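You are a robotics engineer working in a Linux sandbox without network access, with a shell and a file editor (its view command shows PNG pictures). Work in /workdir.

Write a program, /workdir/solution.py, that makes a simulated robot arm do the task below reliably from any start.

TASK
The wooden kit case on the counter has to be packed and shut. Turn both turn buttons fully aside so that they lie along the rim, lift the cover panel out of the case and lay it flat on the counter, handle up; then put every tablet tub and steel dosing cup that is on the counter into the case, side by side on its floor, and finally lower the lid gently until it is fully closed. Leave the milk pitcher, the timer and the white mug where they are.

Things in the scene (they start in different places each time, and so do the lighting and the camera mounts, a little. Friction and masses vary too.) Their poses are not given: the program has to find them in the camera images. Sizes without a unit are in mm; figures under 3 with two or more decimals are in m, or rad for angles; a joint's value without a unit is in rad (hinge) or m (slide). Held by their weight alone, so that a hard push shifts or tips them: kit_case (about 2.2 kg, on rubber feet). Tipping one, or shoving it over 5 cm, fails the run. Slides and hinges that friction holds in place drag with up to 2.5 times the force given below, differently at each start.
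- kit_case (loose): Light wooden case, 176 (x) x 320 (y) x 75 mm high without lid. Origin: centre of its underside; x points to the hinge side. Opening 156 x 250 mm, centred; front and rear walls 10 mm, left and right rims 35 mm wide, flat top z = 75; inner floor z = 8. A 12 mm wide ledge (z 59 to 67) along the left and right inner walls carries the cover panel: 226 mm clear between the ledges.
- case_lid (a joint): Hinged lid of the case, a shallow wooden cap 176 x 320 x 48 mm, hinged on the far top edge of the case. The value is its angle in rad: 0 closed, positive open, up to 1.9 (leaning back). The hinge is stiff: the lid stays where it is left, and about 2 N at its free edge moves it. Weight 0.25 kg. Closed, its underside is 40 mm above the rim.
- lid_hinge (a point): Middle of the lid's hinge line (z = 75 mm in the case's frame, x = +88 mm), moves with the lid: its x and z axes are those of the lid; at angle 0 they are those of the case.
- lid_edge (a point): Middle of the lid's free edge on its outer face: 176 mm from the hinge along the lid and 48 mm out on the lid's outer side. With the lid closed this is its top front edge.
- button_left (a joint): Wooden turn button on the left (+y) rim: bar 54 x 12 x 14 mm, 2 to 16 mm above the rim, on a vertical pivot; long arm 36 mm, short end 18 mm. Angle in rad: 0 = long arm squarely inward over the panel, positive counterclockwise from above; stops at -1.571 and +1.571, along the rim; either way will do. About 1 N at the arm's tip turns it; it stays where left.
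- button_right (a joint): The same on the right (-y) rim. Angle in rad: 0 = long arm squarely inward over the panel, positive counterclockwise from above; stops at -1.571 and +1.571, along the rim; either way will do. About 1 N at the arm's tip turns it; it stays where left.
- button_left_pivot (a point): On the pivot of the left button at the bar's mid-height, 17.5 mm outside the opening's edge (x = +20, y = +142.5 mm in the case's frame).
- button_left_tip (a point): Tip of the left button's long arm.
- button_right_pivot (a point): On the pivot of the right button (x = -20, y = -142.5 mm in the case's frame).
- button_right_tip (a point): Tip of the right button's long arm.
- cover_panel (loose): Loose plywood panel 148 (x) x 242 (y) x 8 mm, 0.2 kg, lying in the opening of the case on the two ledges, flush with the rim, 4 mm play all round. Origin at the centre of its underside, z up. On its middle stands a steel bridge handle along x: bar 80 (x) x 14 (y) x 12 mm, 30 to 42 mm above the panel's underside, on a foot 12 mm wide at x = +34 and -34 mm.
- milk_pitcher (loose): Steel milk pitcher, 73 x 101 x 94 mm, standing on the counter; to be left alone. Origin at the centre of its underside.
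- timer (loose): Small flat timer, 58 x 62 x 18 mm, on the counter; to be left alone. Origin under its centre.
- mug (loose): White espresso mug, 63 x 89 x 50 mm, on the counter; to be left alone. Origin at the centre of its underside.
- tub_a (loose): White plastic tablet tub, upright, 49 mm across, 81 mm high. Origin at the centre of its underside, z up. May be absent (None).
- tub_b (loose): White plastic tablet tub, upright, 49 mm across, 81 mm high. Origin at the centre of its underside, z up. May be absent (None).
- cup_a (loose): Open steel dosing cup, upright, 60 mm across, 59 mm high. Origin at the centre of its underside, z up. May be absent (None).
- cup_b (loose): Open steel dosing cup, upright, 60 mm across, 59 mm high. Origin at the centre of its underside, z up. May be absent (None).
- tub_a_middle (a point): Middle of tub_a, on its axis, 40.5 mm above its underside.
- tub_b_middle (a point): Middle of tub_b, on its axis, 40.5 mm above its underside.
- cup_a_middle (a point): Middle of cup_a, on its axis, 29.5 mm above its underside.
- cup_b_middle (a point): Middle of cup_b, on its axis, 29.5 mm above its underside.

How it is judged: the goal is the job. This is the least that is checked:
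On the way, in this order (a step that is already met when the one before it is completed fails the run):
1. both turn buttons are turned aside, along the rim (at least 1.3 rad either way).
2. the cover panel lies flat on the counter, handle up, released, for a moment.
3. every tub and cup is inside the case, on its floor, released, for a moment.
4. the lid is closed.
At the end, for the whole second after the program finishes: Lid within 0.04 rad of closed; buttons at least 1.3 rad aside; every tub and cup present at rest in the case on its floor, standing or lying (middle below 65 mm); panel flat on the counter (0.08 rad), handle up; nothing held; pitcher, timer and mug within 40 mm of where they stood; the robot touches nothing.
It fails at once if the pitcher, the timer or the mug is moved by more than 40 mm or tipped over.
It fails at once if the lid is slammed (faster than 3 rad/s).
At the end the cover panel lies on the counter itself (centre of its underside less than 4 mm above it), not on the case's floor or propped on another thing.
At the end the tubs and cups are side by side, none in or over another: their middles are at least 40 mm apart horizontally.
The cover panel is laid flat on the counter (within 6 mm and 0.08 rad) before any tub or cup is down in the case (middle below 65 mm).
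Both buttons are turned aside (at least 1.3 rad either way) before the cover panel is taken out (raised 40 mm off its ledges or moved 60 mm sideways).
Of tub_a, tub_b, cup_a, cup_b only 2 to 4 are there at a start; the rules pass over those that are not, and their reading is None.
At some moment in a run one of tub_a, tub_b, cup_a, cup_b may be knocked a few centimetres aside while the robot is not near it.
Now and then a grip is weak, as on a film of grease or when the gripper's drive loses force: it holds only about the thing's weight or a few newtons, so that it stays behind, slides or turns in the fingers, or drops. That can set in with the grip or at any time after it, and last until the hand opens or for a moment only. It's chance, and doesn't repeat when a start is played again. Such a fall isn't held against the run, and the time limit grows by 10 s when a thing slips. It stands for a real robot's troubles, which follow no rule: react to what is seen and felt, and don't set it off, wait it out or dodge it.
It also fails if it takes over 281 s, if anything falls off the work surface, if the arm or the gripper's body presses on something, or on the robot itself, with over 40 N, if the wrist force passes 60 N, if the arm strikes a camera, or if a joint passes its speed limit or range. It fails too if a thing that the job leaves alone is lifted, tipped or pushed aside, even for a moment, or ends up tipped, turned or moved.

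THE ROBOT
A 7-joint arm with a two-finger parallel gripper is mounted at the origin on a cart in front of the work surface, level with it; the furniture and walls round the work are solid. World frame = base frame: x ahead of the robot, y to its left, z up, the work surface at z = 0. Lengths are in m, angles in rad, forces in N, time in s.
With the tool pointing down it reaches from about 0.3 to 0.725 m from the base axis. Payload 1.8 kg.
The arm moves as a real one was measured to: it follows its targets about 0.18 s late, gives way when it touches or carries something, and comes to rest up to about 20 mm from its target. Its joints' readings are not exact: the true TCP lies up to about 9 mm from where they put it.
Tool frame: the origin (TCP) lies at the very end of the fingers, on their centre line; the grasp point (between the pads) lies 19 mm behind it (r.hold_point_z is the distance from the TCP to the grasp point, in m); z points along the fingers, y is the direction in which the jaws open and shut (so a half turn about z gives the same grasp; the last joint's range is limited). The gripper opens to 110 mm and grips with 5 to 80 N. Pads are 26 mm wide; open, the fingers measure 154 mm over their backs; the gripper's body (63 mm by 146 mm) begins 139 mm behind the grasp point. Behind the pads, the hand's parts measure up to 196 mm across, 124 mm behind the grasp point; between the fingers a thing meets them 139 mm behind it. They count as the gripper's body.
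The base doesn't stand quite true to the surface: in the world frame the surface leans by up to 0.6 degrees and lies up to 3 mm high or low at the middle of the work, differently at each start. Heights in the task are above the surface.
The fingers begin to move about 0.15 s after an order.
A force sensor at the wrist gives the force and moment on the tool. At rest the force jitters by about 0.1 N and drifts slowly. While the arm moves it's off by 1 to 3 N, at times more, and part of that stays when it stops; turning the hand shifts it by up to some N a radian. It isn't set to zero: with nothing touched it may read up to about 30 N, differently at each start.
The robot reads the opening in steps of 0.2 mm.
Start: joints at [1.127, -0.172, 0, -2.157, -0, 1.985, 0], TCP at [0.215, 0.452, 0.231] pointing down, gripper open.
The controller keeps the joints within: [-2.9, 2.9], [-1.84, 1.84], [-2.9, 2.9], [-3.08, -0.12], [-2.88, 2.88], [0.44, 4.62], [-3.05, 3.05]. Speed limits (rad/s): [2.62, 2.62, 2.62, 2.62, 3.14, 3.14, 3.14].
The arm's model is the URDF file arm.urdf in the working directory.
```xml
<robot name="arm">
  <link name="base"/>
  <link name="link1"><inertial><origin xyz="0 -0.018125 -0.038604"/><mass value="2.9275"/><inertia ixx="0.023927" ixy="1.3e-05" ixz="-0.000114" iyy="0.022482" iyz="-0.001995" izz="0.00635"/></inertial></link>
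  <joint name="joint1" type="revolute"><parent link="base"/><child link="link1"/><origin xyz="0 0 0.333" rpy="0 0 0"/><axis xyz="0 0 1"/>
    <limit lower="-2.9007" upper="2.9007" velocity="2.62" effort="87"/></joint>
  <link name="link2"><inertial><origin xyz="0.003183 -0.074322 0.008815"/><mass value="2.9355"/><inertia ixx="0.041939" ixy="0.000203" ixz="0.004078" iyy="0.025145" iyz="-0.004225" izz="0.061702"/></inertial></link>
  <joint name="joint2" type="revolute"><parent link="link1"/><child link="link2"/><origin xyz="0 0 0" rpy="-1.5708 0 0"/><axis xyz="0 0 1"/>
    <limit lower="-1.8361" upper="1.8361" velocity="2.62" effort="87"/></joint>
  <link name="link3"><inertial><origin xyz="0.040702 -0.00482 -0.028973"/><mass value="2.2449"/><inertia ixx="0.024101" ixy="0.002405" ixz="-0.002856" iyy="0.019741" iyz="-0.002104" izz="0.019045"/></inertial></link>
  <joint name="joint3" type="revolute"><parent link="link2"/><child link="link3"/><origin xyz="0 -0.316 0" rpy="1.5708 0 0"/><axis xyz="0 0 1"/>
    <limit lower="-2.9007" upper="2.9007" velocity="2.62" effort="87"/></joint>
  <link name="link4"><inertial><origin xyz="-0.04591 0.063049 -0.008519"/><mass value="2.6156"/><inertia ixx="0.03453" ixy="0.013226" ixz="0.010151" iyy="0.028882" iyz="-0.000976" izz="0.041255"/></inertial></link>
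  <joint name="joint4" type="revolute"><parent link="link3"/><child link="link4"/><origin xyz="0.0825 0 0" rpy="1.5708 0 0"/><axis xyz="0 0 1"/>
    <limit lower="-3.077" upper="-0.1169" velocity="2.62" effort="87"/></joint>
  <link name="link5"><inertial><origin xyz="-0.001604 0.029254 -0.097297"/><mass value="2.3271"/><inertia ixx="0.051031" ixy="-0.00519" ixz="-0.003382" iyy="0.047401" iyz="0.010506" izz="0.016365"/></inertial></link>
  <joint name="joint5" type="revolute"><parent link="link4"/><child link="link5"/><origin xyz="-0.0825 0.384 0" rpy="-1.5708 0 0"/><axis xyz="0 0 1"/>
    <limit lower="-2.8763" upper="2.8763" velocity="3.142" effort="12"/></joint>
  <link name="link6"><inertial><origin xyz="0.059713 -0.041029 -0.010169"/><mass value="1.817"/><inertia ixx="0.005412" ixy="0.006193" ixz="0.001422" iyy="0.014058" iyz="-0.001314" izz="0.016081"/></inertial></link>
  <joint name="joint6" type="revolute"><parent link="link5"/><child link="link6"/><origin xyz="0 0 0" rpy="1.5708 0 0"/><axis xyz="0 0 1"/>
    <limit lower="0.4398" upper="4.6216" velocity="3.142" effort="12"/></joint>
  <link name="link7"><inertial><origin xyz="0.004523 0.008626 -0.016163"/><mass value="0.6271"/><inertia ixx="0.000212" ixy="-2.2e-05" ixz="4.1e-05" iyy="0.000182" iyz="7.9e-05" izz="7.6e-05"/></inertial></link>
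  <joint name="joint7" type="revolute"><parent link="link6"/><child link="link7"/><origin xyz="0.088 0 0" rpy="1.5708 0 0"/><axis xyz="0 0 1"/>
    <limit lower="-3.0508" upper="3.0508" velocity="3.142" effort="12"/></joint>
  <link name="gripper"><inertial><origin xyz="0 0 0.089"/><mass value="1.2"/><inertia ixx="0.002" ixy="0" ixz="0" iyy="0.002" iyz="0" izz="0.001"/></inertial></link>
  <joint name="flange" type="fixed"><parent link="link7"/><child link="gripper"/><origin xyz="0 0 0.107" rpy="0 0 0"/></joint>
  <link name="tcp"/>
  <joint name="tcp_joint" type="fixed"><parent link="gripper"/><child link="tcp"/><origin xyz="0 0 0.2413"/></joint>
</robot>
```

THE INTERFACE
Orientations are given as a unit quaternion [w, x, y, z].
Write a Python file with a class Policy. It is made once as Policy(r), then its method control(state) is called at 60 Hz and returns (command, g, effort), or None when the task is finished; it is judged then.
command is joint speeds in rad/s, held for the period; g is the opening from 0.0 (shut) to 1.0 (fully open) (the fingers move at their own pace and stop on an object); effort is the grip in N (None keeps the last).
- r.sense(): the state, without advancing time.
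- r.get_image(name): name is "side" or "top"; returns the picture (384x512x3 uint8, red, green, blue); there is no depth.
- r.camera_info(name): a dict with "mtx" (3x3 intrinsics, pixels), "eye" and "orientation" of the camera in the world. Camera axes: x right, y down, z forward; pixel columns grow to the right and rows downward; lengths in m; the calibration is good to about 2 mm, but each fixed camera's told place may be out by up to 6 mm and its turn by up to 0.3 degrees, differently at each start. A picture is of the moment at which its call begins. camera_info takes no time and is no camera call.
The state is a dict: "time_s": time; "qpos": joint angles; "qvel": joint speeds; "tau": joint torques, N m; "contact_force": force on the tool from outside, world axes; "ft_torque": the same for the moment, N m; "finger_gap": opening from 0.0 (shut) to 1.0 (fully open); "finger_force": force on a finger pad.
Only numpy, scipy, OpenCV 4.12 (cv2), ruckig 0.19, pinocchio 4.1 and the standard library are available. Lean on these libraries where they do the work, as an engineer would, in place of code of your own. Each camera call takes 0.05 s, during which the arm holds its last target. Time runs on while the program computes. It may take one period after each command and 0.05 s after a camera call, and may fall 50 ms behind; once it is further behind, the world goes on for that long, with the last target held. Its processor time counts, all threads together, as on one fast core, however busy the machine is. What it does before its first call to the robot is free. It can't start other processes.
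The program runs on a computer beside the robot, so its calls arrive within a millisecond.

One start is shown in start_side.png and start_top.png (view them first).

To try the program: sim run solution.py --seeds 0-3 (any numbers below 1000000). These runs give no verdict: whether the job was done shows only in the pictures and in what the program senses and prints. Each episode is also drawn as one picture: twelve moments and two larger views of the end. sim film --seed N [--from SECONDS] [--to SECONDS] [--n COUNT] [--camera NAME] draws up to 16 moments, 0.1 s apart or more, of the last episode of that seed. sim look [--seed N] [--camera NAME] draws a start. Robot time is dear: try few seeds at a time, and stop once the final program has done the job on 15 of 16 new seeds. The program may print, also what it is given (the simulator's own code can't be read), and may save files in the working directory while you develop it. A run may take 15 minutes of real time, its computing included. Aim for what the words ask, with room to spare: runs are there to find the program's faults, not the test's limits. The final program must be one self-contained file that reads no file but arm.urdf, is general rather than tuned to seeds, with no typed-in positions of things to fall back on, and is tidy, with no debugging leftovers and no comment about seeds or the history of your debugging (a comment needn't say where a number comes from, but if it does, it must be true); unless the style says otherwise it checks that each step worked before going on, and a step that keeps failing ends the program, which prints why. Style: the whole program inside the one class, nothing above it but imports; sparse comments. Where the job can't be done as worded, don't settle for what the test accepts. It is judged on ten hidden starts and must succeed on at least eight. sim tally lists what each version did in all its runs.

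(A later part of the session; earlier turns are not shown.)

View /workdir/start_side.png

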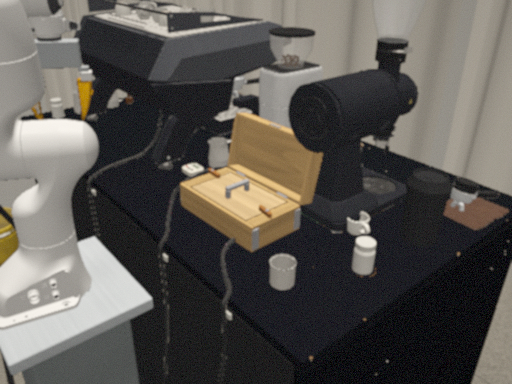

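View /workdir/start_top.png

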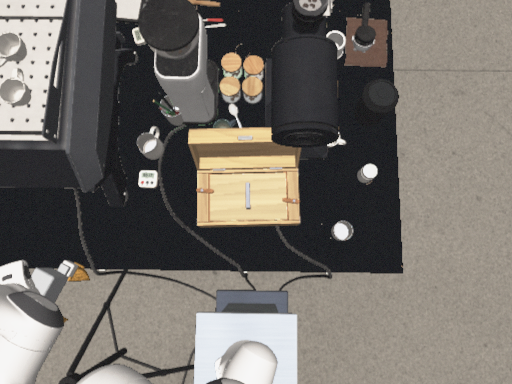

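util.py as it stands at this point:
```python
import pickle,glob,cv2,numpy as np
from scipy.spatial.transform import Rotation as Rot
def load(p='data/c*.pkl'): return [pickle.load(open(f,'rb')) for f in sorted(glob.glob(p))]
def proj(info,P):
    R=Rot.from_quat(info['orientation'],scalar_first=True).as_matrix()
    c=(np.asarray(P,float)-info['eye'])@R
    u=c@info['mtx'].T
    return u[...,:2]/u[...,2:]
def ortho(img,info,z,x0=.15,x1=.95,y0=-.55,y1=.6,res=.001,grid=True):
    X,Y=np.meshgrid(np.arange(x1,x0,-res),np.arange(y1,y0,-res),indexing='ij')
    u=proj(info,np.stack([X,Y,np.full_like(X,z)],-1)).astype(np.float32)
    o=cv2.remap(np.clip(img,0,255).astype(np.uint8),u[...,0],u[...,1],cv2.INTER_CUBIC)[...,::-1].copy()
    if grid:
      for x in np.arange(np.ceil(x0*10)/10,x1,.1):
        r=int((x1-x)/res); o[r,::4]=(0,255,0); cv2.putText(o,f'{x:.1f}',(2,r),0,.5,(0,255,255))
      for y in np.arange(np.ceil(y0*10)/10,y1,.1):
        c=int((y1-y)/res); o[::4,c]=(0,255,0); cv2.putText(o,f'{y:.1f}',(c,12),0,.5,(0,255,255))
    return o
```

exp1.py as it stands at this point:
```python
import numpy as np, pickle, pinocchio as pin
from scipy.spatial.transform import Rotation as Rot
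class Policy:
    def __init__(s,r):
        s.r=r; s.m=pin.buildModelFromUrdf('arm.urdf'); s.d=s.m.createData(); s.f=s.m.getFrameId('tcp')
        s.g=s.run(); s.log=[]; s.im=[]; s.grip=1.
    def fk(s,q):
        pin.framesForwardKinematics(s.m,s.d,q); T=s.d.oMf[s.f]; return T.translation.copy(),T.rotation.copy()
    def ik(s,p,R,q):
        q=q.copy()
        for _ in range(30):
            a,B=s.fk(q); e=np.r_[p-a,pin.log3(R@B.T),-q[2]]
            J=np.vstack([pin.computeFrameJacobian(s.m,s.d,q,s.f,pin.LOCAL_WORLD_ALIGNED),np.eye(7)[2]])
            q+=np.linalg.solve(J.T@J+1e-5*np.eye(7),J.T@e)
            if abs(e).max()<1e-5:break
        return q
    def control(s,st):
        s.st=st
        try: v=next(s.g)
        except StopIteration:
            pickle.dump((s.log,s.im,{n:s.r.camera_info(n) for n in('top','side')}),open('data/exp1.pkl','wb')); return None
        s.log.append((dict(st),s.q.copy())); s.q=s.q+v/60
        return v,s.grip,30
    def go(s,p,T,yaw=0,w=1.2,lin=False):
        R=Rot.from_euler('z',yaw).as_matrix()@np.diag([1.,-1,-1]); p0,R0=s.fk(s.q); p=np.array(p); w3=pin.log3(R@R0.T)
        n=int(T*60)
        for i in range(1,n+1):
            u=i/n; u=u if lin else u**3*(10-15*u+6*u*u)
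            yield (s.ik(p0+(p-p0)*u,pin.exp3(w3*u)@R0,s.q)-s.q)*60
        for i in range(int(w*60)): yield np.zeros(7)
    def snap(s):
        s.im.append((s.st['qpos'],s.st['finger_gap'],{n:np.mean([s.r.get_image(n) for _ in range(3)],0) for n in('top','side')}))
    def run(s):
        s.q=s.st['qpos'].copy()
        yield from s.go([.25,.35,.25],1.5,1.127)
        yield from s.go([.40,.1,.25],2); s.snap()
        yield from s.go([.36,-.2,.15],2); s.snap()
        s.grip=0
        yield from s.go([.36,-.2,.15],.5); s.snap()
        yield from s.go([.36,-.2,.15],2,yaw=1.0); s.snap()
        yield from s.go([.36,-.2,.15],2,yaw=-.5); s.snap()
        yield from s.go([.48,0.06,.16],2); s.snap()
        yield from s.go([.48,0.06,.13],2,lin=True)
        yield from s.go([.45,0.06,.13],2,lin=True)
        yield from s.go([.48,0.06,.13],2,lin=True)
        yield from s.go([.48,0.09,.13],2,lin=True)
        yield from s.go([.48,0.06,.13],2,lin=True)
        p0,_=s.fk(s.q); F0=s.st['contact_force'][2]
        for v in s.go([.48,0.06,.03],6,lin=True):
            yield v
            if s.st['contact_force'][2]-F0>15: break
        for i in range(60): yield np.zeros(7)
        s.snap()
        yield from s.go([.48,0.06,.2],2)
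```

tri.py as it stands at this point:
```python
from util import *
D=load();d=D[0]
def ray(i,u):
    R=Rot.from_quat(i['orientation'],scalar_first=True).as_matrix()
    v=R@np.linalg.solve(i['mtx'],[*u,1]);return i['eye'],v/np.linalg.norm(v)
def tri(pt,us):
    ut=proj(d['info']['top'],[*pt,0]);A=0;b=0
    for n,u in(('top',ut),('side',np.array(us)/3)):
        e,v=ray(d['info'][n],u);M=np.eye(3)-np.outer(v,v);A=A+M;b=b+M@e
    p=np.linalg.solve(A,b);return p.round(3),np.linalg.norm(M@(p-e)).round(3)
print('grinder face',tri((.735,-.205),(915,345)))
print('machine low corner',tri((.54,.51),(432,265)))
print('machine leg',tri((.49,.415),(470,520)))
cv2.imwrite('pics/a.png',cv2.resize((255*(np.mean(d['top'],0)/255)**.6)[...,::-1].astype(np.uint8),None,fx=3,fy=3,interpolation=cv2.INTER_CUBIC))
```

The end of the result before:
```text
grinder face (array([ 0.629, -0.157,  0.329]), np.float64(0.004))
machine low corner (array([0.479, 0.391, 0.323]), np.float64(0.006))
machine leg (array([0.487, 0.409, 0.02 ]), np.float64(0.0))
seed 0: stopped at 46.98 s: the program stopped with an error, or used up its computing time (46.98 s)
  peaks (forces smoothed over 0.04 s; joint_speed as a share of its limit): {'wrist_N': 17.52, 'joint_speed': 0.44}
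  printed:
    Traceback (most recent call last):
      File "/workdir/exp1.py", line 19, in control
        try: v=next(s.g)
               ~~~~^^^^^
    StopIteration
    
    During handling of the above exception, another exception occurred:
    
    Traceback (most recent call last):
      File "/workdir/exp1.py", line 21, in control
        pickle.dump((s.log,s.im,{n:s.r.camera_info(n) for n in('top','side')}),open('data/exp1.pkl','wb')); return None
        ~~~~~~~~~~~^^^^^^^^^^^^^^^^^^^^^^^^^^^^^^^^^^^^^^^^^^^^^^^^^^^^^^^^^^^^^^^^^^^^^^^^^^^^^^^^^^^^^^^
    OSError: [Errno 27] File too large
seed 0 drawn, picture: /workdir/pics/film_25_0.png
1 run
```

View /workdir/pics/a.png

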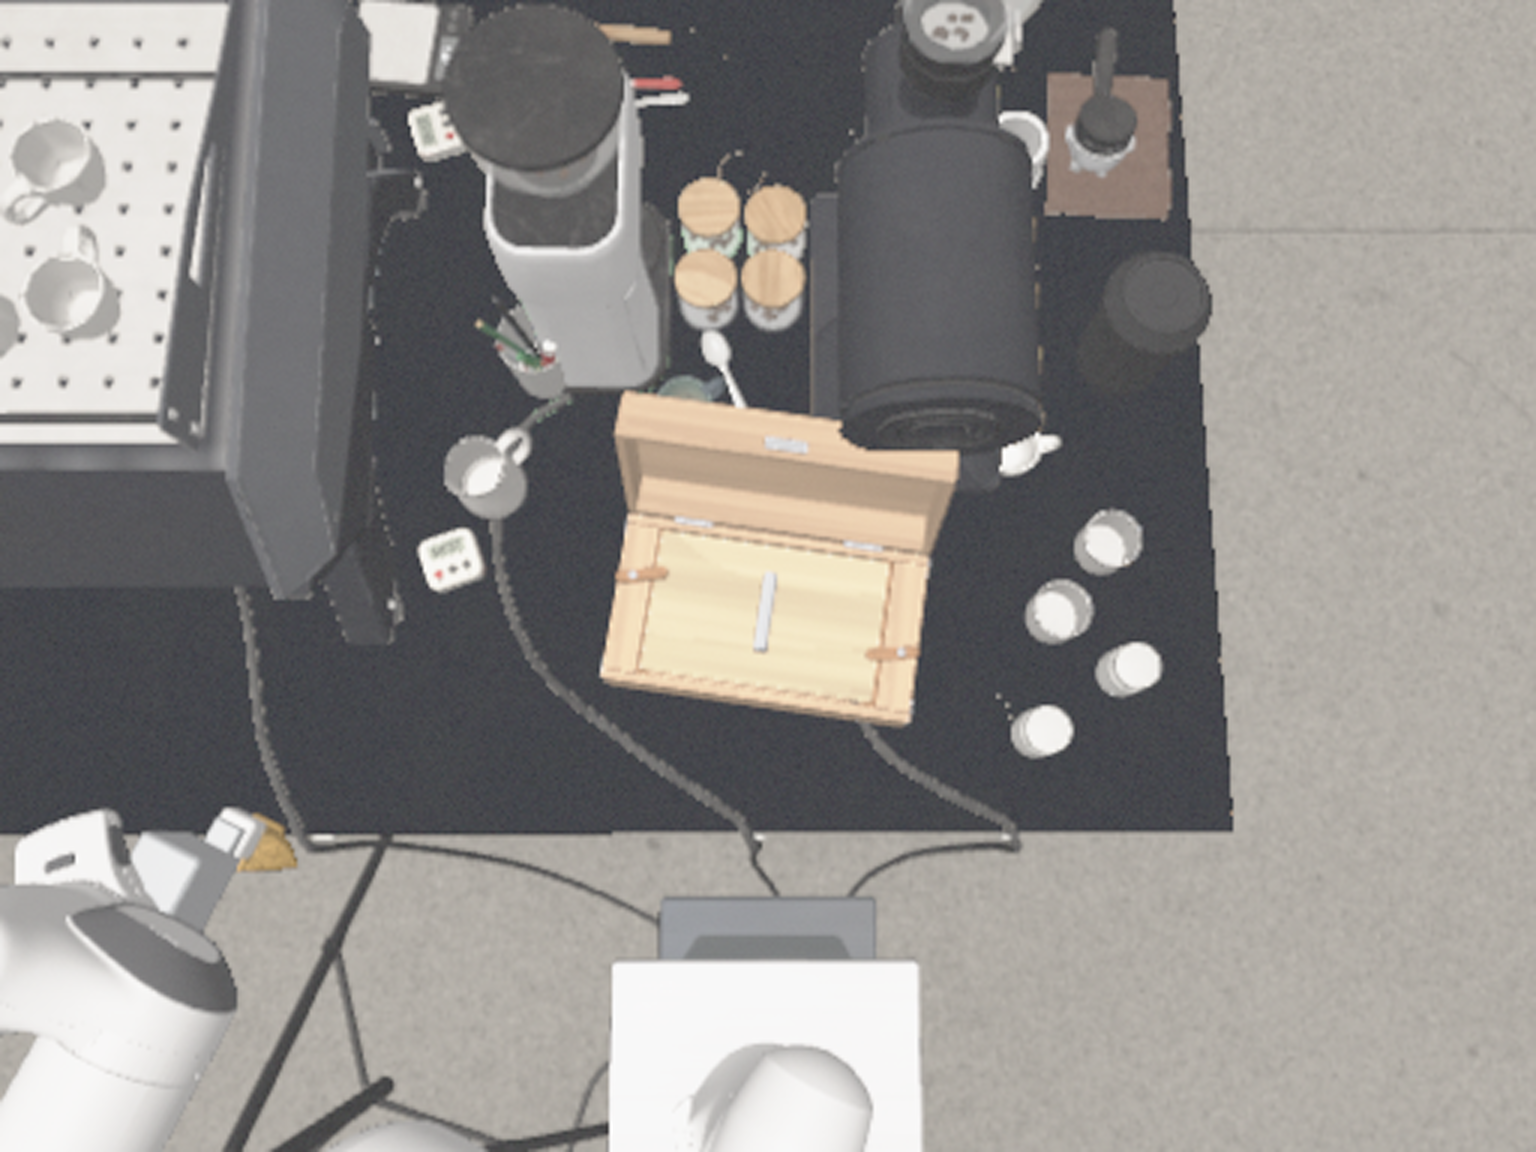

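```bash
cd /workdir; ls -la data/exp1.pkl; sed -i 's/for _ in range(3)\],0) for/for _ in range(3)],0).astype(np.uint8) for/' exp1.py; sim run exp1.py --seeds 0; cat > an1.py <<'E'
from util import *
from exp1 import Policy
P=Policy(None)
log,im,info=pickle.load(open('data/exp1.pkl','rb'))
np.set_printoptions(precision=1,suppress=True,linewidth=200)
for st,q in log[::15]:
    a,A=P.fk(q);b,B=P.fk(st['qpos'])
    print(f"{st['time_s']:.2f}",a*1e3,(b-a)*1e3,(st['qpos']-q)*1e3,st['contact_force']-log[0][0]['contact_force'],round(st['finger_gap'],3),round(st['finger_force'],1))
T=[]
for q,g,I in im:
    p,R=P.fk(q);row=[]
    for n in('top','side'):
        u=proj(info[n],p);k=4
        o=cv2.resize(I[n][...,::-1],None,fx=k,fy=k,interpolation=cv2.INTER_CUBIC)
        c=((u+.5)*k).astype(int);cv2.circle(o,tuple(c),2,(0,0,255),-1)
        o=cv2.copyMakeBorder(o,400,400,400,400,0);row.append(o[c[1]+400-330:c[1]+400+120,c[0]+400-135:c[0]+400+135])
    T.append(np.vstack(row))
cv2.imwrite('pics/a.png',np.hstack(T))
E
python3 an1.py
```

View /workdir/pics/a.png

```text
-rw-r--r-- 1 agent agent 67108864 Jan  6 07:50 data/exp1.pkl
seed 0: ran (48.33 s, 0.05 s of it while the program computed)
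  peaks (forces smoothed over 0.04 s; joint_speed as a share of its limit): {'wrist_N': 17.52, 'joint_speed': 0.44}
seed 0 drawn, picture: /workdir/pics/film_26_0.png
1 run
0.00 [214.5 451.3 229.7] [0. 0. 0.] [0. 0. 0. 0. 0. 0. 0.] [0. 0. 0.] 1.0 0.0
0.25 [215.8 447.7 230.4] [-1.3  3.6 -0.7] [ 5.4  8.7 -0.   7.5  0.   1.2  5.3] [-0.1 -0.1 -0. ] 1.0 0.0
0.50 [222.  430.  233.9] [-5.4 19.3 -5. ] [27.4 50.4 -0.  40.5  0.1  7.7 32.6] [-0.5  0.6  0. ] 1.0 0.0
0.75 [232.3 400.6 239.8] [-5.2 33.3 -9.9] [43.4 89.7 -0.2 65.4  0.1 22.  55.7] [-1.8 -0.2  0.2] 1.0 0.0
1.00 [242.6 371.3 245.7] [-2.2 32.6 -8.5] [43.6 86.  -1.9 59.8  0.1 26.8 56.3] [ 0.3  0.4 -0.9] 1.0 0.0
1.25 [248.7 353.6 249.3] [ 1.  21.3 -4.9] [27.7 55.5 -2.7 37.1  0.  22.2 40.4] [-0.2 -0.3  0.1] 1.0 0.0
1.50 [250. 350. 250.] [ 3.4 10.1 -2.6] [ 9.3 26.1 -2.7 14.8  0.  18.4 21.6] [ 0.3  0.3 -0.1] 1.0 0.0
1.75 [250. 350. 250.] [ 3.   7.9 -2.9] [ 7.1 19.9 -2.7  8.6  0.  18.3 18.6] [ 0.1  0.4 -0.4] 1.0 0.0
2.00 [250. 350. 250.] [ 2.9  7.7 -3.1] [ 7.1 19.9 -2.7  8.1  0.  18.3 18.5] [ 0.2  0.3 -0.2] 1.0 0.0
2.25 [250. 350. 250.] [ 2.9  7.7 -3.1] [ 7.  19.9 -2.7  8.1  0.  18.3 18.5] [ 0.1  0.4 -0.4] 1.0 0.0
2.50 [250. 350. 250.] [ 3.   7.7 -3.1] [ 7.1 19.9 -2.7  8.1  0.  18.4 18.5] [ 0.1  0.4 -0.3] 1.0 0.0
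2.75 [250. 350. 250.] [ 2.9  7.8 -3.1] [ 7.1 20.  -2.7  8.2  0.  18.4 18.5] [ 0.   0.4 -0.4] 1.0 0.0
3.00 [254.  343.3 250. ] [-0.9 14.2 -3.2] [23.  29.5 -2.6 16.3  0.  19.5  5.2] [-0.3  0.1 -0.2] 1.0 0.0
3.25 [269.7 317.1 250. ] [-8.8 30.6 -4. ] [ 63.3  55.8  -2.7  37.   -0.   23.3 -39.9] [-0.3  0.5  0.3] 1.0 0.0
3.50 [297.6 270.6 250. ] [-15.2  45.   -4. ] [105.4  68.4  -3.   46.4   0.   23.7 -70.9] [ 0.8  1.4 -1.5] 1.0 0.0
3.75 [332.  213.3 250. ] [-17.6  50.1  -3.2] [130.6  49.3  -5.3  31.1   0.   20.9 -84.3] [ 0.3  0.2 -0.4] 1.0 0.0
4.00 [364.7 158.8 250. ] [-15.2  43.9  -2.7] [120.6  15.1  -7.1   3.9  -0.   17.1 -84.9] [-0.5  0.4 -0.4] 1.0 0.0
4.25 [388.2 119.7 250. ] [-12.2  27.9  -2.6] [ 80.7 -12.8  -7.3 -18.5  -0.   11.8 -71.2] [ 1.7 -2.8  1. ] 1.0 0.0
4.50 [398.7 102.1 250. ] [-9.7  9.6 -3.3] [ 34.7 -24.9  -7.3 -29.8   0.    8.7 -43.7] [ 1.5 -1.7 -0.8] 1.0 0.0
4.75 [400. 100. 250.] [-4.5  0.1 -3.6] [  8.8 -13.6  -7.3 -20.9   0.    8.4 -18.9] [ 1.2 -2.   0.2] 1.0 0.0
5.00 [400. 100. 250.] [-3.6 -0.1 -3.9] [  7.7  -9.5  -7.3 -17.9   0.    8.3 -10.8] [ 1.2 -1.  -0.3] 1.0 0.0
5.25 [400. 100. 250.] [-3.5 -0.1 -3.8] [  7.7  -9.5  -7.3 -17.7   0.    8.4  -9.9] [ 1.1 -1.4 -0.2] 1.0 0.0
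5.50 [400. 100. 250.] [-3.5 -0.1 -3.8] [  7.7  -9.5  -7.3 -17.7   0.    8.3  -9.8] [ 1.  -1.2 -0.3] 1.0 0.0
5.75 [400. 100. 250.] [-3.5 -0.1 -3.8] [  7.7  -9.5  -7.3 -17.7   0.    8.3  -9.7] [ 1.2 -1.2 -0.3] 1.0 0.0
6.30 [400.   99.7 249.9] [-3.5  0.3 -3.7] [  8.5  -9.1  -7.3 -17.1   0.    8.1  -9. ] [ 1.1 -1.2 -0.2] 1.0 0.0
6.55 [398.4  87.8 245.9] [-1.8 11.5  0.2] [34.1  2.7 -7.3  2.8  0.   0.  18.2] [ 0.5 -1.2 -0.4] 1.0 0.0
6.80 [393.5  51.1 233.7] [ 4.  33.6  9.7] [ 86.7  32.6  -7.3  52.7   0.  -25.9  87.8] [ 0.8 -0.7 -0.1] 1.0 0.0
7.05 [385.5  -8.4 213.9] [ 8.1 49.2 13.7] [130.6  49.7  -7.3  80.4   0.  -53.8 135.9] [ 1.6 -1.4  1.1] 1.0 0.0
7.30 [376.3 -77.9 190.7] [ 9.5 53.5 15.6] [146.2  18.7  -7.3  61.1   0.  -65.3 153.7] [ 1.2 -1.1 -0.6] 1.0 0.0
7.55 [ 367.9 -140.7  169.8] [ 5.4 46.5 15.8] [123.3 -34.6  -7.3  17.2   0.  -64.1 132.6] [ 2.6 -1.  -0.6] 1.0 0.0
7.80 [ 362.3 -182.6  155.8] [ 0.7 31.2 12.3] [ 76.8 -52.   -7.3  -9.7   0.  -47.4  86.8] [ 1.5 -0.9  0.3] 1.0 0.0
8.05 [ 360.2 -198.9  150.4] [-4.  14.1  2. ] [ 31.3 -28.3  -7.3 -17.8   0.  -18.   40.6] [ 0.9 -1.3 -1.2] 1.0 0.0
8.30 [ 360. -200.  150.] [-5.4  5.9 -2.7] [ 11.9  -9.7  -7.3 -13.7   0.   -6.8  19.6] [ 1.3 -1.7  0. ] 1.0 0.0
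8.55 [ 360. -200.  150.] [-4.4  5.3 -1.9] [ 11.8  -9.   -7.3 -11.3   0.   -6.7  19. ] [ 1.3 -1.2 -0. ] 1.0 0.0
8.80 [ 360. -200.  150.] [-4.4  5.3 -1.9] [ 11.8  -9.   -7.3 -11.2   0.   -6.8  18.9] [ 1.3 -1.2  0. ] 1.0 0.0
9.05 [ 360. -200.  150.] [-4.4  5.3 -1.9] [ 11.8  -9.   -7.3 -11.2  -0.   -6.8  18.9] [ 1.2 -1.3 -0. ] 1.0 0.0
9.30 [ 360. -200.  150.] [-4.4  5.3 -1.9] [ 11.8  -9.   -7.3 -11.2   0.   -6.8  18.9] [ 1.2 -1.3  0. ] 1.0 0.0
9.85 [ 360. -200.  150.] [-4.4  5.3 -1.9] [ 11.8  -9.   -7.3 -11.2   0.   -6.7  18.9] [ 1.3 -1.3  0.1] 1.0 0.0
10.10 [ 360. -200.  150.] [-4.4  5.3 -1.9] [ 11.8  -9.   -7.3 -11.2   0.   -6.8  18.9] [ 1.2 -1.3  0.1] 0.214 0.0
10.35 [ 360. -200.  150.] [-4.4  5.3 -1.9] [ 11.8  -9.   -7.3 -11.2  -0.   -6.8  18.8] [ 1.2 -1.3  0. ] 0.004 0.0
10.60 [ 360. -200.  150.] [-4.4  5.3 -1.9] [ 11.8  -9.   -7.3 -11.2   0.   -6.8  18.8] [ 1.3 -1.3  0.2] 0.004 0.0
10.85 [ 360. -200.  150.] [-4.4  5.3 -1.9] [ 11.8  -9.   -7.3 -11.2   0.   -6.8  18.9] [ 1.2 -1.3  0. ] 0.004 0.0
11.10 [ 360. -200.  150.] [-4.4  5.3 -1.9] [ 11.8  -9.   -7.3 -11.2   0.   -6.8  18.9] [ 1.2 -1.4  0.1] 0.004 0.0
11.35 [ 360. -200.  150.] [-4.4  5.3 -1.9] [ 11.8  -9.   -7.3 -11.2   0.   -6.8  18.9] [ 1.2 -1.3  0.1] 0.004 0.0
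11.90 [ 360. -200.  150.] [-4.4  5.3 -1.9] [ 11.8  -9.   -7.3 -11.2   0.   -6.8  27. ] [ 1.3 -1.3  0. ] 0.004 0.0
12.15 [ 360. -200.  150.] [-4.4  5.3 -1.9] [ 11.8  -9.   -7.3 -11.2  -0.   -6.8  74.9] [ 1.9 -1.3 -0.2] 0.004 0.0
12.40 [ 360. -200.  150.] [-4.4  5.3 -1.9] [ 11.8  -9.   -7.3 -11.2   0.   -6.8 139.6] [ 0.3 -0.6 -0.8] 0.004 0.0
12.65 [ 360. -200.  150.] [-4.4  5.3 -1.9] [ 11.8  -9.   -7.3 -11.2   0.   -6.8 186.8] [ 1.2 -0.4  0.2] 0.004 0.0
12.90 [ 360. -200.  150.] [-4.4  5.3 -1.9] [ 11.8  -9.   -7.3 -11.2   0.   -6.8 195.7] [ 0.6 -0.5 -0.7] 0.004 0.0
13.15 [ 360. -200.  150.] [-4.3  5.3 -1.9] [ 11.8  -9.   -7.3 -11.2   0.   -6.8 162.7] [ 1.3 -0.6 -0.2] 0.004 0.0
13.40 [ 360. -200.  150.] [-4.4  5.3 -1.9] [ 11.8  -9.   -7.3 -11.2  -0.   -6.8 101.2] [ 0.4  0.2 -0.2] 0.004 0.0
13.65 [ 360. -200.  150.] [-4.4  5.3 -1.9] [ 11.8  -9.   -7.3 -11.2  -0.   -6.8  41.9] [-0.1 -0.2 -0.4] 0.004 0.0
13.90 [ 360. -200.  150.] [-4.4  5.3 -1.9] [ 11.8  -9.   -7.3 -11.2   0.   -6.8  21.4] [0.  0.1 0.1] 0.004 0.0
14.15 [ 360. -200.  150.] [-4.4  5.3 -1.9] [ 11.8  -9.   -7.3 -11.2   0.   -6.7  19.1] [0.1 0.4 0.1] 0.004 0.0
14.40 [ 360. -200.  150.] [-4.4  5.3 -1.9] [ 11.8  -9.   -7.3 -11.2   0.   -6.8  18.9] [ 0.1  0.2 -0. ] 0.004 0.0
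14.65 [ 360. -200.  150.] [-4.4  5.3 -1.9] [ 11.8  -9.   -7.3 -11.2   0.   -6.8  18.8] [ 0.1  0.2 -0. ] 0.004 0.0
14.90 [ 360. -200.  150.] [-4.4  5.3 -1.9] [ 11.8  -9.   -7.3 -11.2  -0.   -6.8  18.9] [0.  0.2 0. ] 0.004 0.0
15.45 [ 360. -200.  150.] [-4.4  5.3 -1.9] [ 11.8  -9.   -7.3 -11.2   0.   -6.8  -5.3] [0.1 0.2 0. ] 0.004 0.0
15.70 [ 360. -200.  150.] [-4.4  5.2 -1.9] [  11.4   -9.    -7.3  -11.2    0.    -6.8 -107.2] [0.5 0.3 0.2] 0.004 0.0
15.95 [ 360. -200.  150.] [-4.5  5.1 -1.9] [  11.3   -9.    -7.3  -11.2   -0.    -6.8 -206.2] [ 0.6  0.5 -0.3] 0.004 0.0
16.20 [ 360. -200.  150.] [-4.5  5.2 -1.9] [  11.3   -9.    -7.3  -11.2    0.    -6.8 -267.4] [ 0.7 -1.1 -1. ] 0.004 0.0
16.45 [ 360. -200.  150.] [-4.5  5.1 -1.9] [  11.3   -9.    -7.3  -11.2    0.    -6.8 -267.9] [-0.1 -1.8  0.1] 0.004 0.0
16.70 [ 360. -200.  150.] [-4.5  5.1 -1.9] [  11.3   -9.    -7.3  -11.2   -0.    -6.8 -207.4] [ 0.5 -0.6 -0.3] 0.004 0.0
16.95 [ 360. -200.  150.] [-4.5  5.1 -1.9] [  11.3   -9.    -7.3  -11.2    0.    -6.8 -111.3] [ 1.4 -2.6 -0.5] 0.004 0.0
17.20 [ 360. -200.  150.] [-4.5  5.1 -1.9] [ 11.3  -9.   -7.3 -11.2   0.   -6.7 -30.7] [ 1.5 -2.3 -0.4] 0.004 0.0
17.45 [ 360. -200.  150.] [-4.5  5.1 -1.9] [ 11.3  -9.   -7.3 -11.2  -0.   -6.8 -10.1] [ 1.2 -2.4 -0.3] 0.004 0.0
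17.70 [ 360. -200.  150.] [-4.5  5.1 -1.9] [ 11.3  -9.   -7.3 -11.2   0.   -6.8  -8. ] [ 1.1 -2.4 -0.4] 0.004 0.0
17.95 [ 360. -200.  150.] [-4.5  5.1 -1.9] [ 11.3  -9.   -7.3 -11.2   0.   -6.8  -7.7] [ 1.1 -2.3 -0.4] 0.004 0.0
18.20 [ 360. -200.  150.] [-4.5  5.1 -1.9] [ 11.3  -9.   -7.3 -11.2   0.   -6.8  -7.7] [ 1.2 -2.4 -0.4] 0.004 0.0
18.75 [ 360. -200.  150.] [-4.5  5.1 -1.9] [ 11.2  -9.   -7.3 -11.2   0.   -6.8  -7.7] [ 1.2 -2.4 -0.4] 0.004 0.0
19.00 [ 363.2 -193.1  150.3] [-7.6 -1.8 -2.2] [ -7.1  -7.   -7.3 -10.1   0.   -5.8 -12.9] [ 1.1 -2.5 -0.4] 0.004 0.0
19.25 [ 375.8 -165.8  151.3] [-17.  -23.1  -3.2] [-63.9  -3.6  -6.8 -10.    0.   -2.6 -32.9] [-0.8 -3.2  0. ] 0.004 0.0
19.50 [ 398.1 -117.5  153.2] [-23.1 -38.9  -4.3] [-104.7  -14.9   -4.5  -23.6   -0.     1.5  -43.2] [ 1.4 -2.4 -0.1] 0.004 0.0
19.75 [425.6 -57.8 155.5] [-26.  -45.2  -2.9] [-116.5  -50.2   -1.   -54.5    0.     4.8  -37.5] [-0.3 -2.8  0.5] 0.004 0.0
20.00 [451.8  -1.1 157.6] [-25.2 -41.6  -1.5] [-97.5 -75.1   0.1 -78.6   0.    9.2 -23.1] [ 2.1 -1.3 -1. ] 0.004 0.0
20.25 [470.5  39.5 159.2] [-19.  -29.1  -1.2] [-61.  -68.2   0.4 -75.6   0.   15.5 -10.6] [ 1.  -1.2 -0.2] 0.004 0.0
20.50 [479.   57.8 159.9] [ -9.3 -12.6  -2. ] [-24.6 -37.6   0.4 -48.1   0.   19.6  -6.8] [ 0.5 -1.2 -0.4] 0.004 0.0
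20.75 [480.  60. 160.] [-2.  -2.4 -3. ] [ -4.8 -11.3   0.4 -22.6   0.   20.2  -6.8] [ 0.9 -0.8 -0.4] 0.004 0.0
21.00 [480.  60. 160.] [-0.8 -1.9 -3. ] [ -4.1  -7.4   0.4 -18.6  -0.   20.2  -6.9] [ 0.9 -1.4  0.1] 0.004 0.0
21.25 [480.  60. 160.] [-0.7 -1.9 -3. ] [ -4.1  -7.4   0.5 -18.6  -0.   20.2  -6.8] [ 1.2 -1.3  0.1] 0.004 0.0
21.50 [480.  60. 160.] [-0.8 -1.9 -3. ] [ -4.1  -7.4   0.5 -18.6   0.   20.2  -6.9] [ 1.1 -1.1  0. ] 0.004 0.0
21.75 [480.  60. 160.] [-0.8 -1.9 -3. ] [ -4.1  -7.4   0.5 -18.6  -0.   20.2  -6.8] [ 1.1 -1.   0. ] 0.004 0.0
22.30 [480.   60.  158.5] [-0.7 -1.9 -1.5] [ -4.1  -9.2   0.4 -16.5   0.   16.2  -6.9] [ 1.1 -1.1  0.1] 0.004 0.0
22.55 [480.   60.  154.7] [-1.1 -1.9  1.3] [ -4.1 -12.1   0.4 -11.2   0.    6.3  -6.9] [ 1.1 -1.2 -0.2] 0.004 0.0
22.80 [480.  60. 151.] [-2.2 -2.1  2. ] [ -4.1 -10.4   0.4  -6.1   0.   -3.6  -6.9] [ 1.4 -1.  -0.3] 0.004 0.0
23.05 [480.   60.  147.2] [-3.4 -2.2  2.5] [ -4.1  -8.7   0.4  -1.    0.  -13.6  -6.9] [ 0.8 -1.6  0.7] 0.004 0.0
23.30 [480.   60.  143.5] [-4.1 -2.3  3.4] [ -4.1  -7.5   0.4   3.9   0.  -22.2  -6.8] [ 1.2 -1.   0.3] 0.004 0.0
23.55 [480.   60.  139.7] [-3.2 -2.2  4.1] [ -4.1  -5.    0.4   8.7   0.  -25.4  -6.9] [ 1.6 -1.   0. ] 0.004 0.0
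23.80 [480.  60. 136.] [-2.4 -2.1  4.3] [ -4.1  -3.    0.4  11.6  -0.  -26.6  -6.9] [ 1.7 -1.  -0.1] 0.004 0.0
24.05 [480.   60.  132.3] [-2.4 -2.1  4.2] [ -4.1  -2.9   0.5  11.7   0.  -26.7  -6.9] [ 1.1 -0.8 -0.5] 0.004 0.0
24.30 [480.  60. 130.] [-2.4 -2.1  2.8] [ -4.1  -0.9   0.4   9.8  -0.  -22.9  -6.9] [ 1.7 -1.3 -0.2] 0.004 0.0
24.55 [480.  60. 130.] [-2.5 -2.1  1. ] [ -4.1   1.9   0.4   8.3  -0.  -19.3  -6.9] [ 1.3 -1.3  0. ] 0.004 0.0
24.80 [480.  60. 130.] [-2.5 -2.1  1. ] [ -4.1   2.    0.4   8.3   0.  -19.1  -6.8] [ 1.2 -1.1  0.2] 0.004 0.0
25.05 [480.  60. 130.] [-2.5 -2.1  1. ] [ -4.1   2.    0.4   8.3   0.  -19.1  -6.8] [ 1.2 -1.2  0.2] 0.004 0.0
25.30 [480.  60. 130.] [-2.5 -2.1  1. ] [ -4.1   2.    0.4   8.3  -0.  -19.1  -6.9] [ 1.2 -1.2  0.2] 0.004 0.0
25.55 [477.7  60.  130. ] [-0.2 -2.1  1. ] [ -4.7   8.4   0.5  15.5   0.  -19.9  -7.4] [ 1.2 -1.4  0.2] 0.004 0.0
25.80 [474.  60. 130.] [ 2.1 -2.3 -0.4] [ -5.6  19.2   0.5  24.3   0.  -20.4  -8.4] [ 1.  -1.3  0.1] 0.004 0.0
26.05 [470.2  60.  130. ] [ 3.5 -2.5 -2.7] [ -6.6  30.    0.4  30.4   0.  -19.3  -9.4] [ 1.1 -1.4  0.4] 0.004 0.0
26.30 [466.5  60.  130. ] [ 4.6 -2.8 -4.1] [ -7.4  37.2   0.5  34.7  -0.  -18.7 -10.4] [ 1.5 -1.1 -0.5] 0.004 0.0
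26.55 [462.8  60.  130. ] [ 4.7 -2.8 -3.8] [ -7.5  37.2   0.4  35.1   0.  -19.2 -11.4] [ 1.4 -1.2 -0.3] 0.004 0.0
26.80 [459.  60. 130.] [ 4.5 -2.8 -3.6] [ -7.7  36.5   0.4  34.6   0.  -19.2 -12.5] [ 1.1 -1.5 -0. ] 0.004 0.0
27.05 [455.3  60.  130. ] [ 4.5 -2.9 -3.6] [ -7.9  36.6   0.4  34.4   0.  -19.  -13.5] [ 1.3 -1.4 -0.1] 0.004 0.0
27.30 [451.5  60.  130. ] [ 4.4 -3.  -3.6] [ -8.1  36.8   0.4  34.2  -0.  -18.9 -14.6] [ 1.9 -1.2 -0.8] 0.004 0.0
27.55 [450.  60. 130.] [ 2.2 -3.  -3.6] [ -7.6  30.4   0.4  27.3   0.  -18.4 -14.7] [ 1.4 -0.8 -0.3] 0.004 0.0
27.80 [450.  60. 130.] [ 1.  -3.1 -3.2] [ -7.4  25.5   0.4  22.8   0.  -17.9 -14.5] [ 1.3 -1.1 -0.1] 0.004 0.0
28.05 [450.  60. 130.] [ 1.  -3.  -3.3] [ -7.4  25.4   0.5  22.6   0.  -17.6 -14.5] [ 1.2 -1.1 -0.1] 0.004 0.0
28.30 [450.  60. 130.] [ 1.  -3.  -3.2] [ -7.3  25.4   0.4  22.6   0.  -17.6 -14.5] [ 1.2 -1.  -0.1] 0.004 0.0
28.55 [450.  60. 130.] [ 1.1 -3.  -3.2] [ -7.4  25.4   0.4  22.6   0.  -17.6 -14.5] [ 1.3 -1.1 -0.2] 0.004 0.0
28.80 [453.  60. 130.] [-1.7 -3.  -3.2] [ -6.5  16.5   0.5  13.3  -0.  -16.6 -13.6] [ 1.2 -1.2  0. ] 0.004 0.0
29.05 [456.7  60.  130. ] [-4.5 -2.9 -3. ] [ -5.4   5.5   0.5   1.6  -0.  -13.1 -12.6] [ 1.2 -1.1  0. ] 0.004 0.0
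29.30 [460.5  60.  130. ] [-7.2 -2.8 -2.7] [ -4.4  -5.4   0.5 -10.2   0.   -9.3 -11.5] [ 1.  -1.4 -0. ] 0.004 0.0
29.55 [464.2  60.  130. ] [-9.4 -2.6 -1.6] [ -3.3 -16.3   0.4 -19.5   0.   -7.5 -10.5] [ 1.1 -0.8 -0.5] 0.004 0.0
29.80 [468.  60. 130.] [-9.9 -2.1 -0.4] [ -2.3 -22.    0.4 -23.2   0.   -6.5  -9.5] [ 1.1 -0.6 -0.1] 0.004 0.0
30.05 [471.7  60.  130. ] [-9.9 -1.7 -0.7] [ -1.3 -21.5   0.4 -23.6   0.   -5.4  -8.5] [ 1.5 -1.2 -0.2] 0.004 0.0
30.30 [475.5  60.  130. ] [-9.6 -1.2 -0.8] [ -0.3 -20.8   0.4 -23.7   0.   -4.2  -7.5] [ 1.7 -1.2 -0.2] 0.004 0.0
30.55 [479.2  60.  130. ] [-9.4 -0.7 -0.8] [  0.7 -20.8   0.4 -24.1   0.   -2.8  -6.5] [ 1.3 -1.6 -0. ] 0.004 0.0
30.80 [480.  60. 130.] [-6.6 -0.2 -0.9] [  0.8 -12.8   0.4 -15.8   0.   -2.6  -6.3] [ 1.3 -1.   0.1] 0.004 0.0
31.05 [480.  60. 130.] [-5.9 -0.1 -1.3] [  0.9  -9.7   0.4 -13.1   0.   -2.6  -6.3] [ 1.2 -1.2  0.1] 0.004 0.0
31.30 [480.  60. 130.] [-5.9 -0.1 -1.3] [  0.9  -9.7   0.4 -13.1   0.   -2.6  -6.3] [ 1.2 -1.2  0.3] 0.004 0.0
31.55 [480.  60. 130.] [-5.9 -0.1 -1.3] [  0.9  -9.7   0.4 -13.1   0.   -2.6  -6.3] [ 1.3 -1.3  0.3] 0.004 0.0
31.80 [480.  60. 130.] [-5.9 -0.1 -1.3] [  0.8  -9.7   0.4 -13.1   0.   -2.6  -6.3] [ 1.2 -1.3  0.3] 0.004 0.0
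32.05 [480.   63.7 130. ] [-5.8 -3.9 -1.2] [ -6.8 -11.1   0.4 -14.5   0.   -2.4 -14. ] [ 1.2 -1.2  0.3] 0.004 0.0
32.30 [480.   67.5 130. ] [-5.5 -6.8 -1.1] [-13.  -11.9   0.4 -15.2   0.   -2.2 -20.1] [ 1.6 -1.4 -0. ] 0.004 0.0
32.55 [480.   71.2 130. ] [-5.4 -6.7 -1.1] [-12.6 -12.    0.4 -15.3   0.   -2.  -20. ] [ 1.1 -1.3  0. ] 0.004 0.0
32.80 [480.  75. 130.] [-5.4 -6.6 -1.1] [-12.3 -12.    0.4 -15.5  -0.   -1.7 -19.8] [ 1.1 -1.4  0.3] 0.004 0.0
33.05 [480.   78.7 130. ] [-5.3 -6.7 -1.1] [-12.4 -12.1   0.4 -15.6   0.   -1.5 -19.9] [ 1.3 -1.1  0.2] 0.004 0.0
33.30 [480.   82.5 130. ] [-5.3 -6.7 -1.1] [-12.4 -12.2   0.4 -15.8   0.   -1.3 -19.9] [ 1.7 -0.9  0.1] 0.004 0.0
33.55 [480.   86.2 130. ] [-5.2 -6.8 -1.2] [-12.4 -12.2   0.4 -16.    0.   -1.  -19.8] [ 1.2 -1.4 -0. ] 0.004 0.0
33.80 [480.  90. 130.] [-5.1 -6.8 -1.1] [-12.3 -12.3   0.4 -16.1   0.   -0.7 -19.8] [ 1.9 -1.5  0.3] 0.004 0.0
34.05 [480.  90. 130.] [-5.  -3.9 -1.2] [ -6.5 -10.6   0.4 -14.4   0.   -0.7 -14.2] [ 1.4 -1.3  0. ] 0.004 0.0
34.30 [480.  90. 130.] [-5.  -3.8 -1.2] [ -6.2 -10.3   0.5 -14.1   0.   -0.8 -13.9] [ 1.3 -1.4 -0. ] 0.004 0.0
34.55 [480.  90. 130.] [-5.  -3.8 -1.2] [ -6.2 -10.3   0.5 -14.1   0.   -0.7 -13.9] [ 1.3 -1.4  0.1] 0.004 0.0
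34.80 [480.  90. 130.] [-5.  -3.8 -1.2] [ -6.2 -10.3   0.4 -14.1   0.   -0.8 -13.9] [ 1.3 -1.3  0. ] 0.004 0.0
35.05 [480.   89.2 130. ] [-5.  -3.  -1.2] [ -4.7  -9.9   0.5 -13.7   0.   -0.8 -12.4] [ 1.4 -1.4 -0. ] 0.004 0.0
35.30 [480.   85.5 130. ] [-5.   0.7 -1.2] [  2.8  -8.    0.5 -11.5  -0.   -1.1  -4.8] [ 1.3 -1.4  0.1] 0.004 0.0
35.55 [480.   81.8 130. ] [-4.9  4.2 -1.2] [ 9.9 -6.1  0.4 -9.3  0.  -1.4  2.7] [ 1.4 -1.5  0.2] 0.004 0.0
35.80 [480.  78. 130.] [-4.4  5.  -1.2] [11.3 -4.3  0.5 -7.3  0.  -1.6 10.4] [ 1.4 -1.1 -0.2] 0.004 0.0
36.05 [480.   74.3 130. ] [-3.8  5.3 -1.2] [11.6 -2.6  0.4 -5.4  0.  -1.8 18. ] [ 1.5 -1.   0.6] 0.004 0.0
36.30 [480.   70.5 130. ] [-3.3  5.8 -1.2] [12.5 -1.   0.4 -3.6  0.  -2.  24.6] [ 1.5 -1.2 -0.3] 0.004 0.0
36.55 [480.   66.8 130. ] [-2.7  6.  -1.2] [12.6  0.5  0.4 -1.8  0.  -2.2 25.8] [ 1.7 -1.3  0. ] 0.004 0.0
36.80 [480.  63. 130.] [-2.2  6.  -1.2] [12.5  2.   0.5 -0.2  0.  -2.4 25.9] [ 1.2 -1.1 -0.1] 0.004 0.0
37.05 [480.  60. 130.] [-1.7  5.4 -1.2] [11.1  3.   0.5  1.  -0.  -2.6 24.4] [ 1.6 -1.6 -0.2] 0.004 0.0
37.30 [480.  60. 130.] [-1.4  3.1 -1.2] [ 6.4  3.   0.5  1.  -0.  -2.6 20. ] [ 1.5 -1.6  0.1] 0.004 0.0
37.55 [480.  60. 130.] [-1.4  3.1 -1.2] [ 6.4  3.   0.5  1.  -0.  -2.6 19.9] [ 1.5 -1.5  0.1] 0.004 0.0
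37.80 [480.  60. 130.] [-1.4  3.1 -1.2] [ 6.4  3.   0.4  1.1  0.  -2.6 19.9] [ 1.4 -1.4  0.1] 0.004 0.0
38.05 [480.  60. 130.] [-1.4  3.1 -1.2] [ 6.4  3.1  0.5  1.   0.  -2.6 20. ] [ 1.4 -1.5  0.2] 0.004 0.0
38.30 [480.   60.  128.3] [-1.4  3.1  0.4] [ 6.4  0.6  0.4  3.   0.  -7.  19.9] [ 1.5 -1.5  0.1] 0.004 0.0
38.55 [480.   60.  124.2] [-1.5  3.1  4.2] [  6.4  -4.8   0.4   7.9   0.  -18.1  20. ] [ 1.2 -1.4  0.4] 0.004 0.0
38.80 [480.  60. 120.] [-2.8  2.9  4.9] [  6.4  -5.1   0.4  11.1   0.  -27.1  20. ] [ 1.9 -1.2  0.1] 0.004 0.0
39.05 [480.   60.  115.8] [-2.9  2.9  4.6] [  6.4  -4.2   0.4  11.5   0.  -27.6  20. ] [ 1.4 -0.9  0.1] 0.004 0.0
39.30 [480.   60.  111.7] [-2.9  2.9  4.6] [  6.4  -4.2   0.4  11.5   0.  -27.7  20. ] [ 1.2 -1.3 -0. ] 0.004 0.0
39.55 [480.   60.  107.5] [-2.9  3.   4.6] [  6.4  -4.5   0.5  11.4   0.  -27.8  20. ] [ 1.4 -1.  -0.3] 0.004 0.0
39.80 [480.   60.  103.3] [-2.9  2.9  4.7] [  6.4  -4.7   0.4  11.3  -0.  -27.9  20. ] [ 0.8 -1.4 -0.2] 0.004 0.0
40.05 [480.   60.   99.2] [-2.8  3.   4.7] [  6.4  -4.9   0.5  11.2  -0.  -27.9  20. ] [ 1.2 -0.6 -0.2] 0.004 0.0
40.30 [480.  60.  95.] [-2.8  3.   4.7] [  6.4  -5.1   0.4  11.1   0.  -28.   20. ] [ 1.  -0.7 -0. ] 0.004 0.0
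40.55 [480.   60.   90.8] [-2.8  3.   4.7] [  6.4  -5.3   0.5  11.    0.  -28.1  20. ] [ 1.7 -0.9  0.4] 0.004 0.0
40.80 [480.   60.   86.7] [-2.7  3.   4.7] [  6.4  -5.4   0.4  10.9   0.  -28.1  20. ] [ 1.1 -1.2  0. ] 0.004 0.0
41.05 [480.   60.   82.5] [-2.7  3.   4.7] [  6.4  -5.6   0.5  10.8  -0.  -28.2  19.9] [ 1.  -1.5  0. ] 0.004 0.0
41.30 [480.   60.   78.3] [-2.7  3.   4.8] [  6.4  -5.8   0.4  10.7   0.  -28.3  20. ] [ 1.9 -1.2 -0.1] 0.004 0.0
41.55 [480.   60.   74.2] [-2.6  3.   7.3] [  6.4 -10.7   0.5  12.7   0.  -34.9  20. ] [-0.2 -1.1  4.6] 0.004 2.4
41.80 [480.  60.  70.] [-2.5  3.  11.3] [  6.4 -18.7   0.4  15.1   0.  -44.9  20. ] [-0.9 -1.2  6.8] 0.004 3.4
42.05 [480.   60.   65.8] [-2.5  3.  15.3] [  6.4 -26.9   0.4  17.2   0.  -54.4  19.9] [-1.7 -1.3  9.8] 0.004 5.0
42.30 [480.   60.   61.7] [-2.4  3.  19.2] [  6.4 -35.2   0.4  19.2   0.  -64.1  20. ] [-2.7 -1.5 13. ] 0.004 6.5
42.55 [480.   60.   58.6] [-2.4  3.  22.1] [  6.4 -41.4   0.4  20.4   0.  -70.9  20. ] [-4.  -1.6 16.3] 0.004 8.1
42.80 [480.   60.   58.6] [-2.4  3.  22.1] [  6.4 -41.4   0.4  20.3   0.  -70.8  20. ] [-4.  -1.6 16.6] 0.004 8.3
43.05 [480.   60.   58.6] [-2.4  3.  22.1] [  6.4 -41.4   0.4  20.3   0.  -70.7  20. ] [-4.  -1.6 16.6] 0.004 8.3
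43.30 [480.   60.   58.6] [-2.4  3.  22.1] [  6.3 -41.4   0.5  20.3   0.  -70.8  20. ] [-4.  -1.6 16.7] 0.004 8.3
43.85 [480.   60.   58.7] [-2.4  3.  22. ] [  6.4 -41.3   0.4  20.2   0.  -70.6  20. ] [-4.1 -1.5 16.6] 0.004 8.3
44.10 [480.  60.  63.] [-2.4  3.  17.7] [  6.4 -32.6   0.4  17.5   0.  -59.2  19.9] [-4.  -1.6 16.7] 0.004 8.3
44.35 [480.   60.   78.7] [-2.2  3.   2.5] [  6.4  -3.    0.5   6.1  -0.  -17.3  19.9] [-2.9 -1.3  9.7] 0.004 4.9
44.60 [480.   60.  105.5] [ -1.1   3.2 -22.8] [  6.4  42.    0.4 -17.3   0.   54.7  19.9] [ 1.5 -1.7 -0.3] 0.004 0.0
44.85 [480.   60.  138.1] [  3.7   3.8 -36.1] [  6.4  65.1   0.4 -30.6  -0.   98.8  19.8] [ 1.  -0.4 -1.3] 0.004 0.0
45.10 [480.   60.  168.6] [  5.2   4.  -30.1] [  6.4  47.8   0.5 -32.6   0.   88.1  19.8] [ 0.7 -2.2  0.2] 0.004 0.0
45.35 [480.   60.  189.9] [  4.7   3.9 -20.8] [  6.4  27.1   0.4 -29.7   0.   67.8  19.8] [ 1.8 -1.7  0.2] 0.004 0.0
45.60 [480.   60.  199.1] [  4.7   3.9 -11.8] [  6.4  15.    0.4 -18.5   0.   45.6  19.8] [ 1.1 -1.4 -0.3] 0.004 0.0
45.85 [480.  60. 200.] [ 4.9  4.  -6.9] [ 6.4 10.9  0.5 -9.7  0.  32.6 19.8] [ 1.5 -1.2  0.2] 0.004 0.0
46.10 [480.  60. 200.] [ 4.7  3.9 -6.9] [ 6.4 10.9  0.4 -9.4 -0.  31.5 19.8] [ 1.1 -1.  -0. ] 0.004 0.0
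46.35 [480.  60. 200.] [ 4.6  3.9 -6.8] [ 6.4 10.9  0.4 -9.4  0.  31.5 19.8] [ 1.2 -1.1 -0.1] 0.004 0.0
46.60 [480.  60. 200.] [ 4.7  3.9 -6.8] [ 6.4 10.9  0.5 -9.4  0.  31.5 19.8] [ 1.2 -1.1 -0. ] 0.004 0.0
46.85 [480.  60. 200.] [ 4.7  3.9 -6.8] [ 6.4 10.9  0.4 -9.4  0.  31.5 19.8] [ 1.3 -1.  -0.1] 0.004 0.0
```

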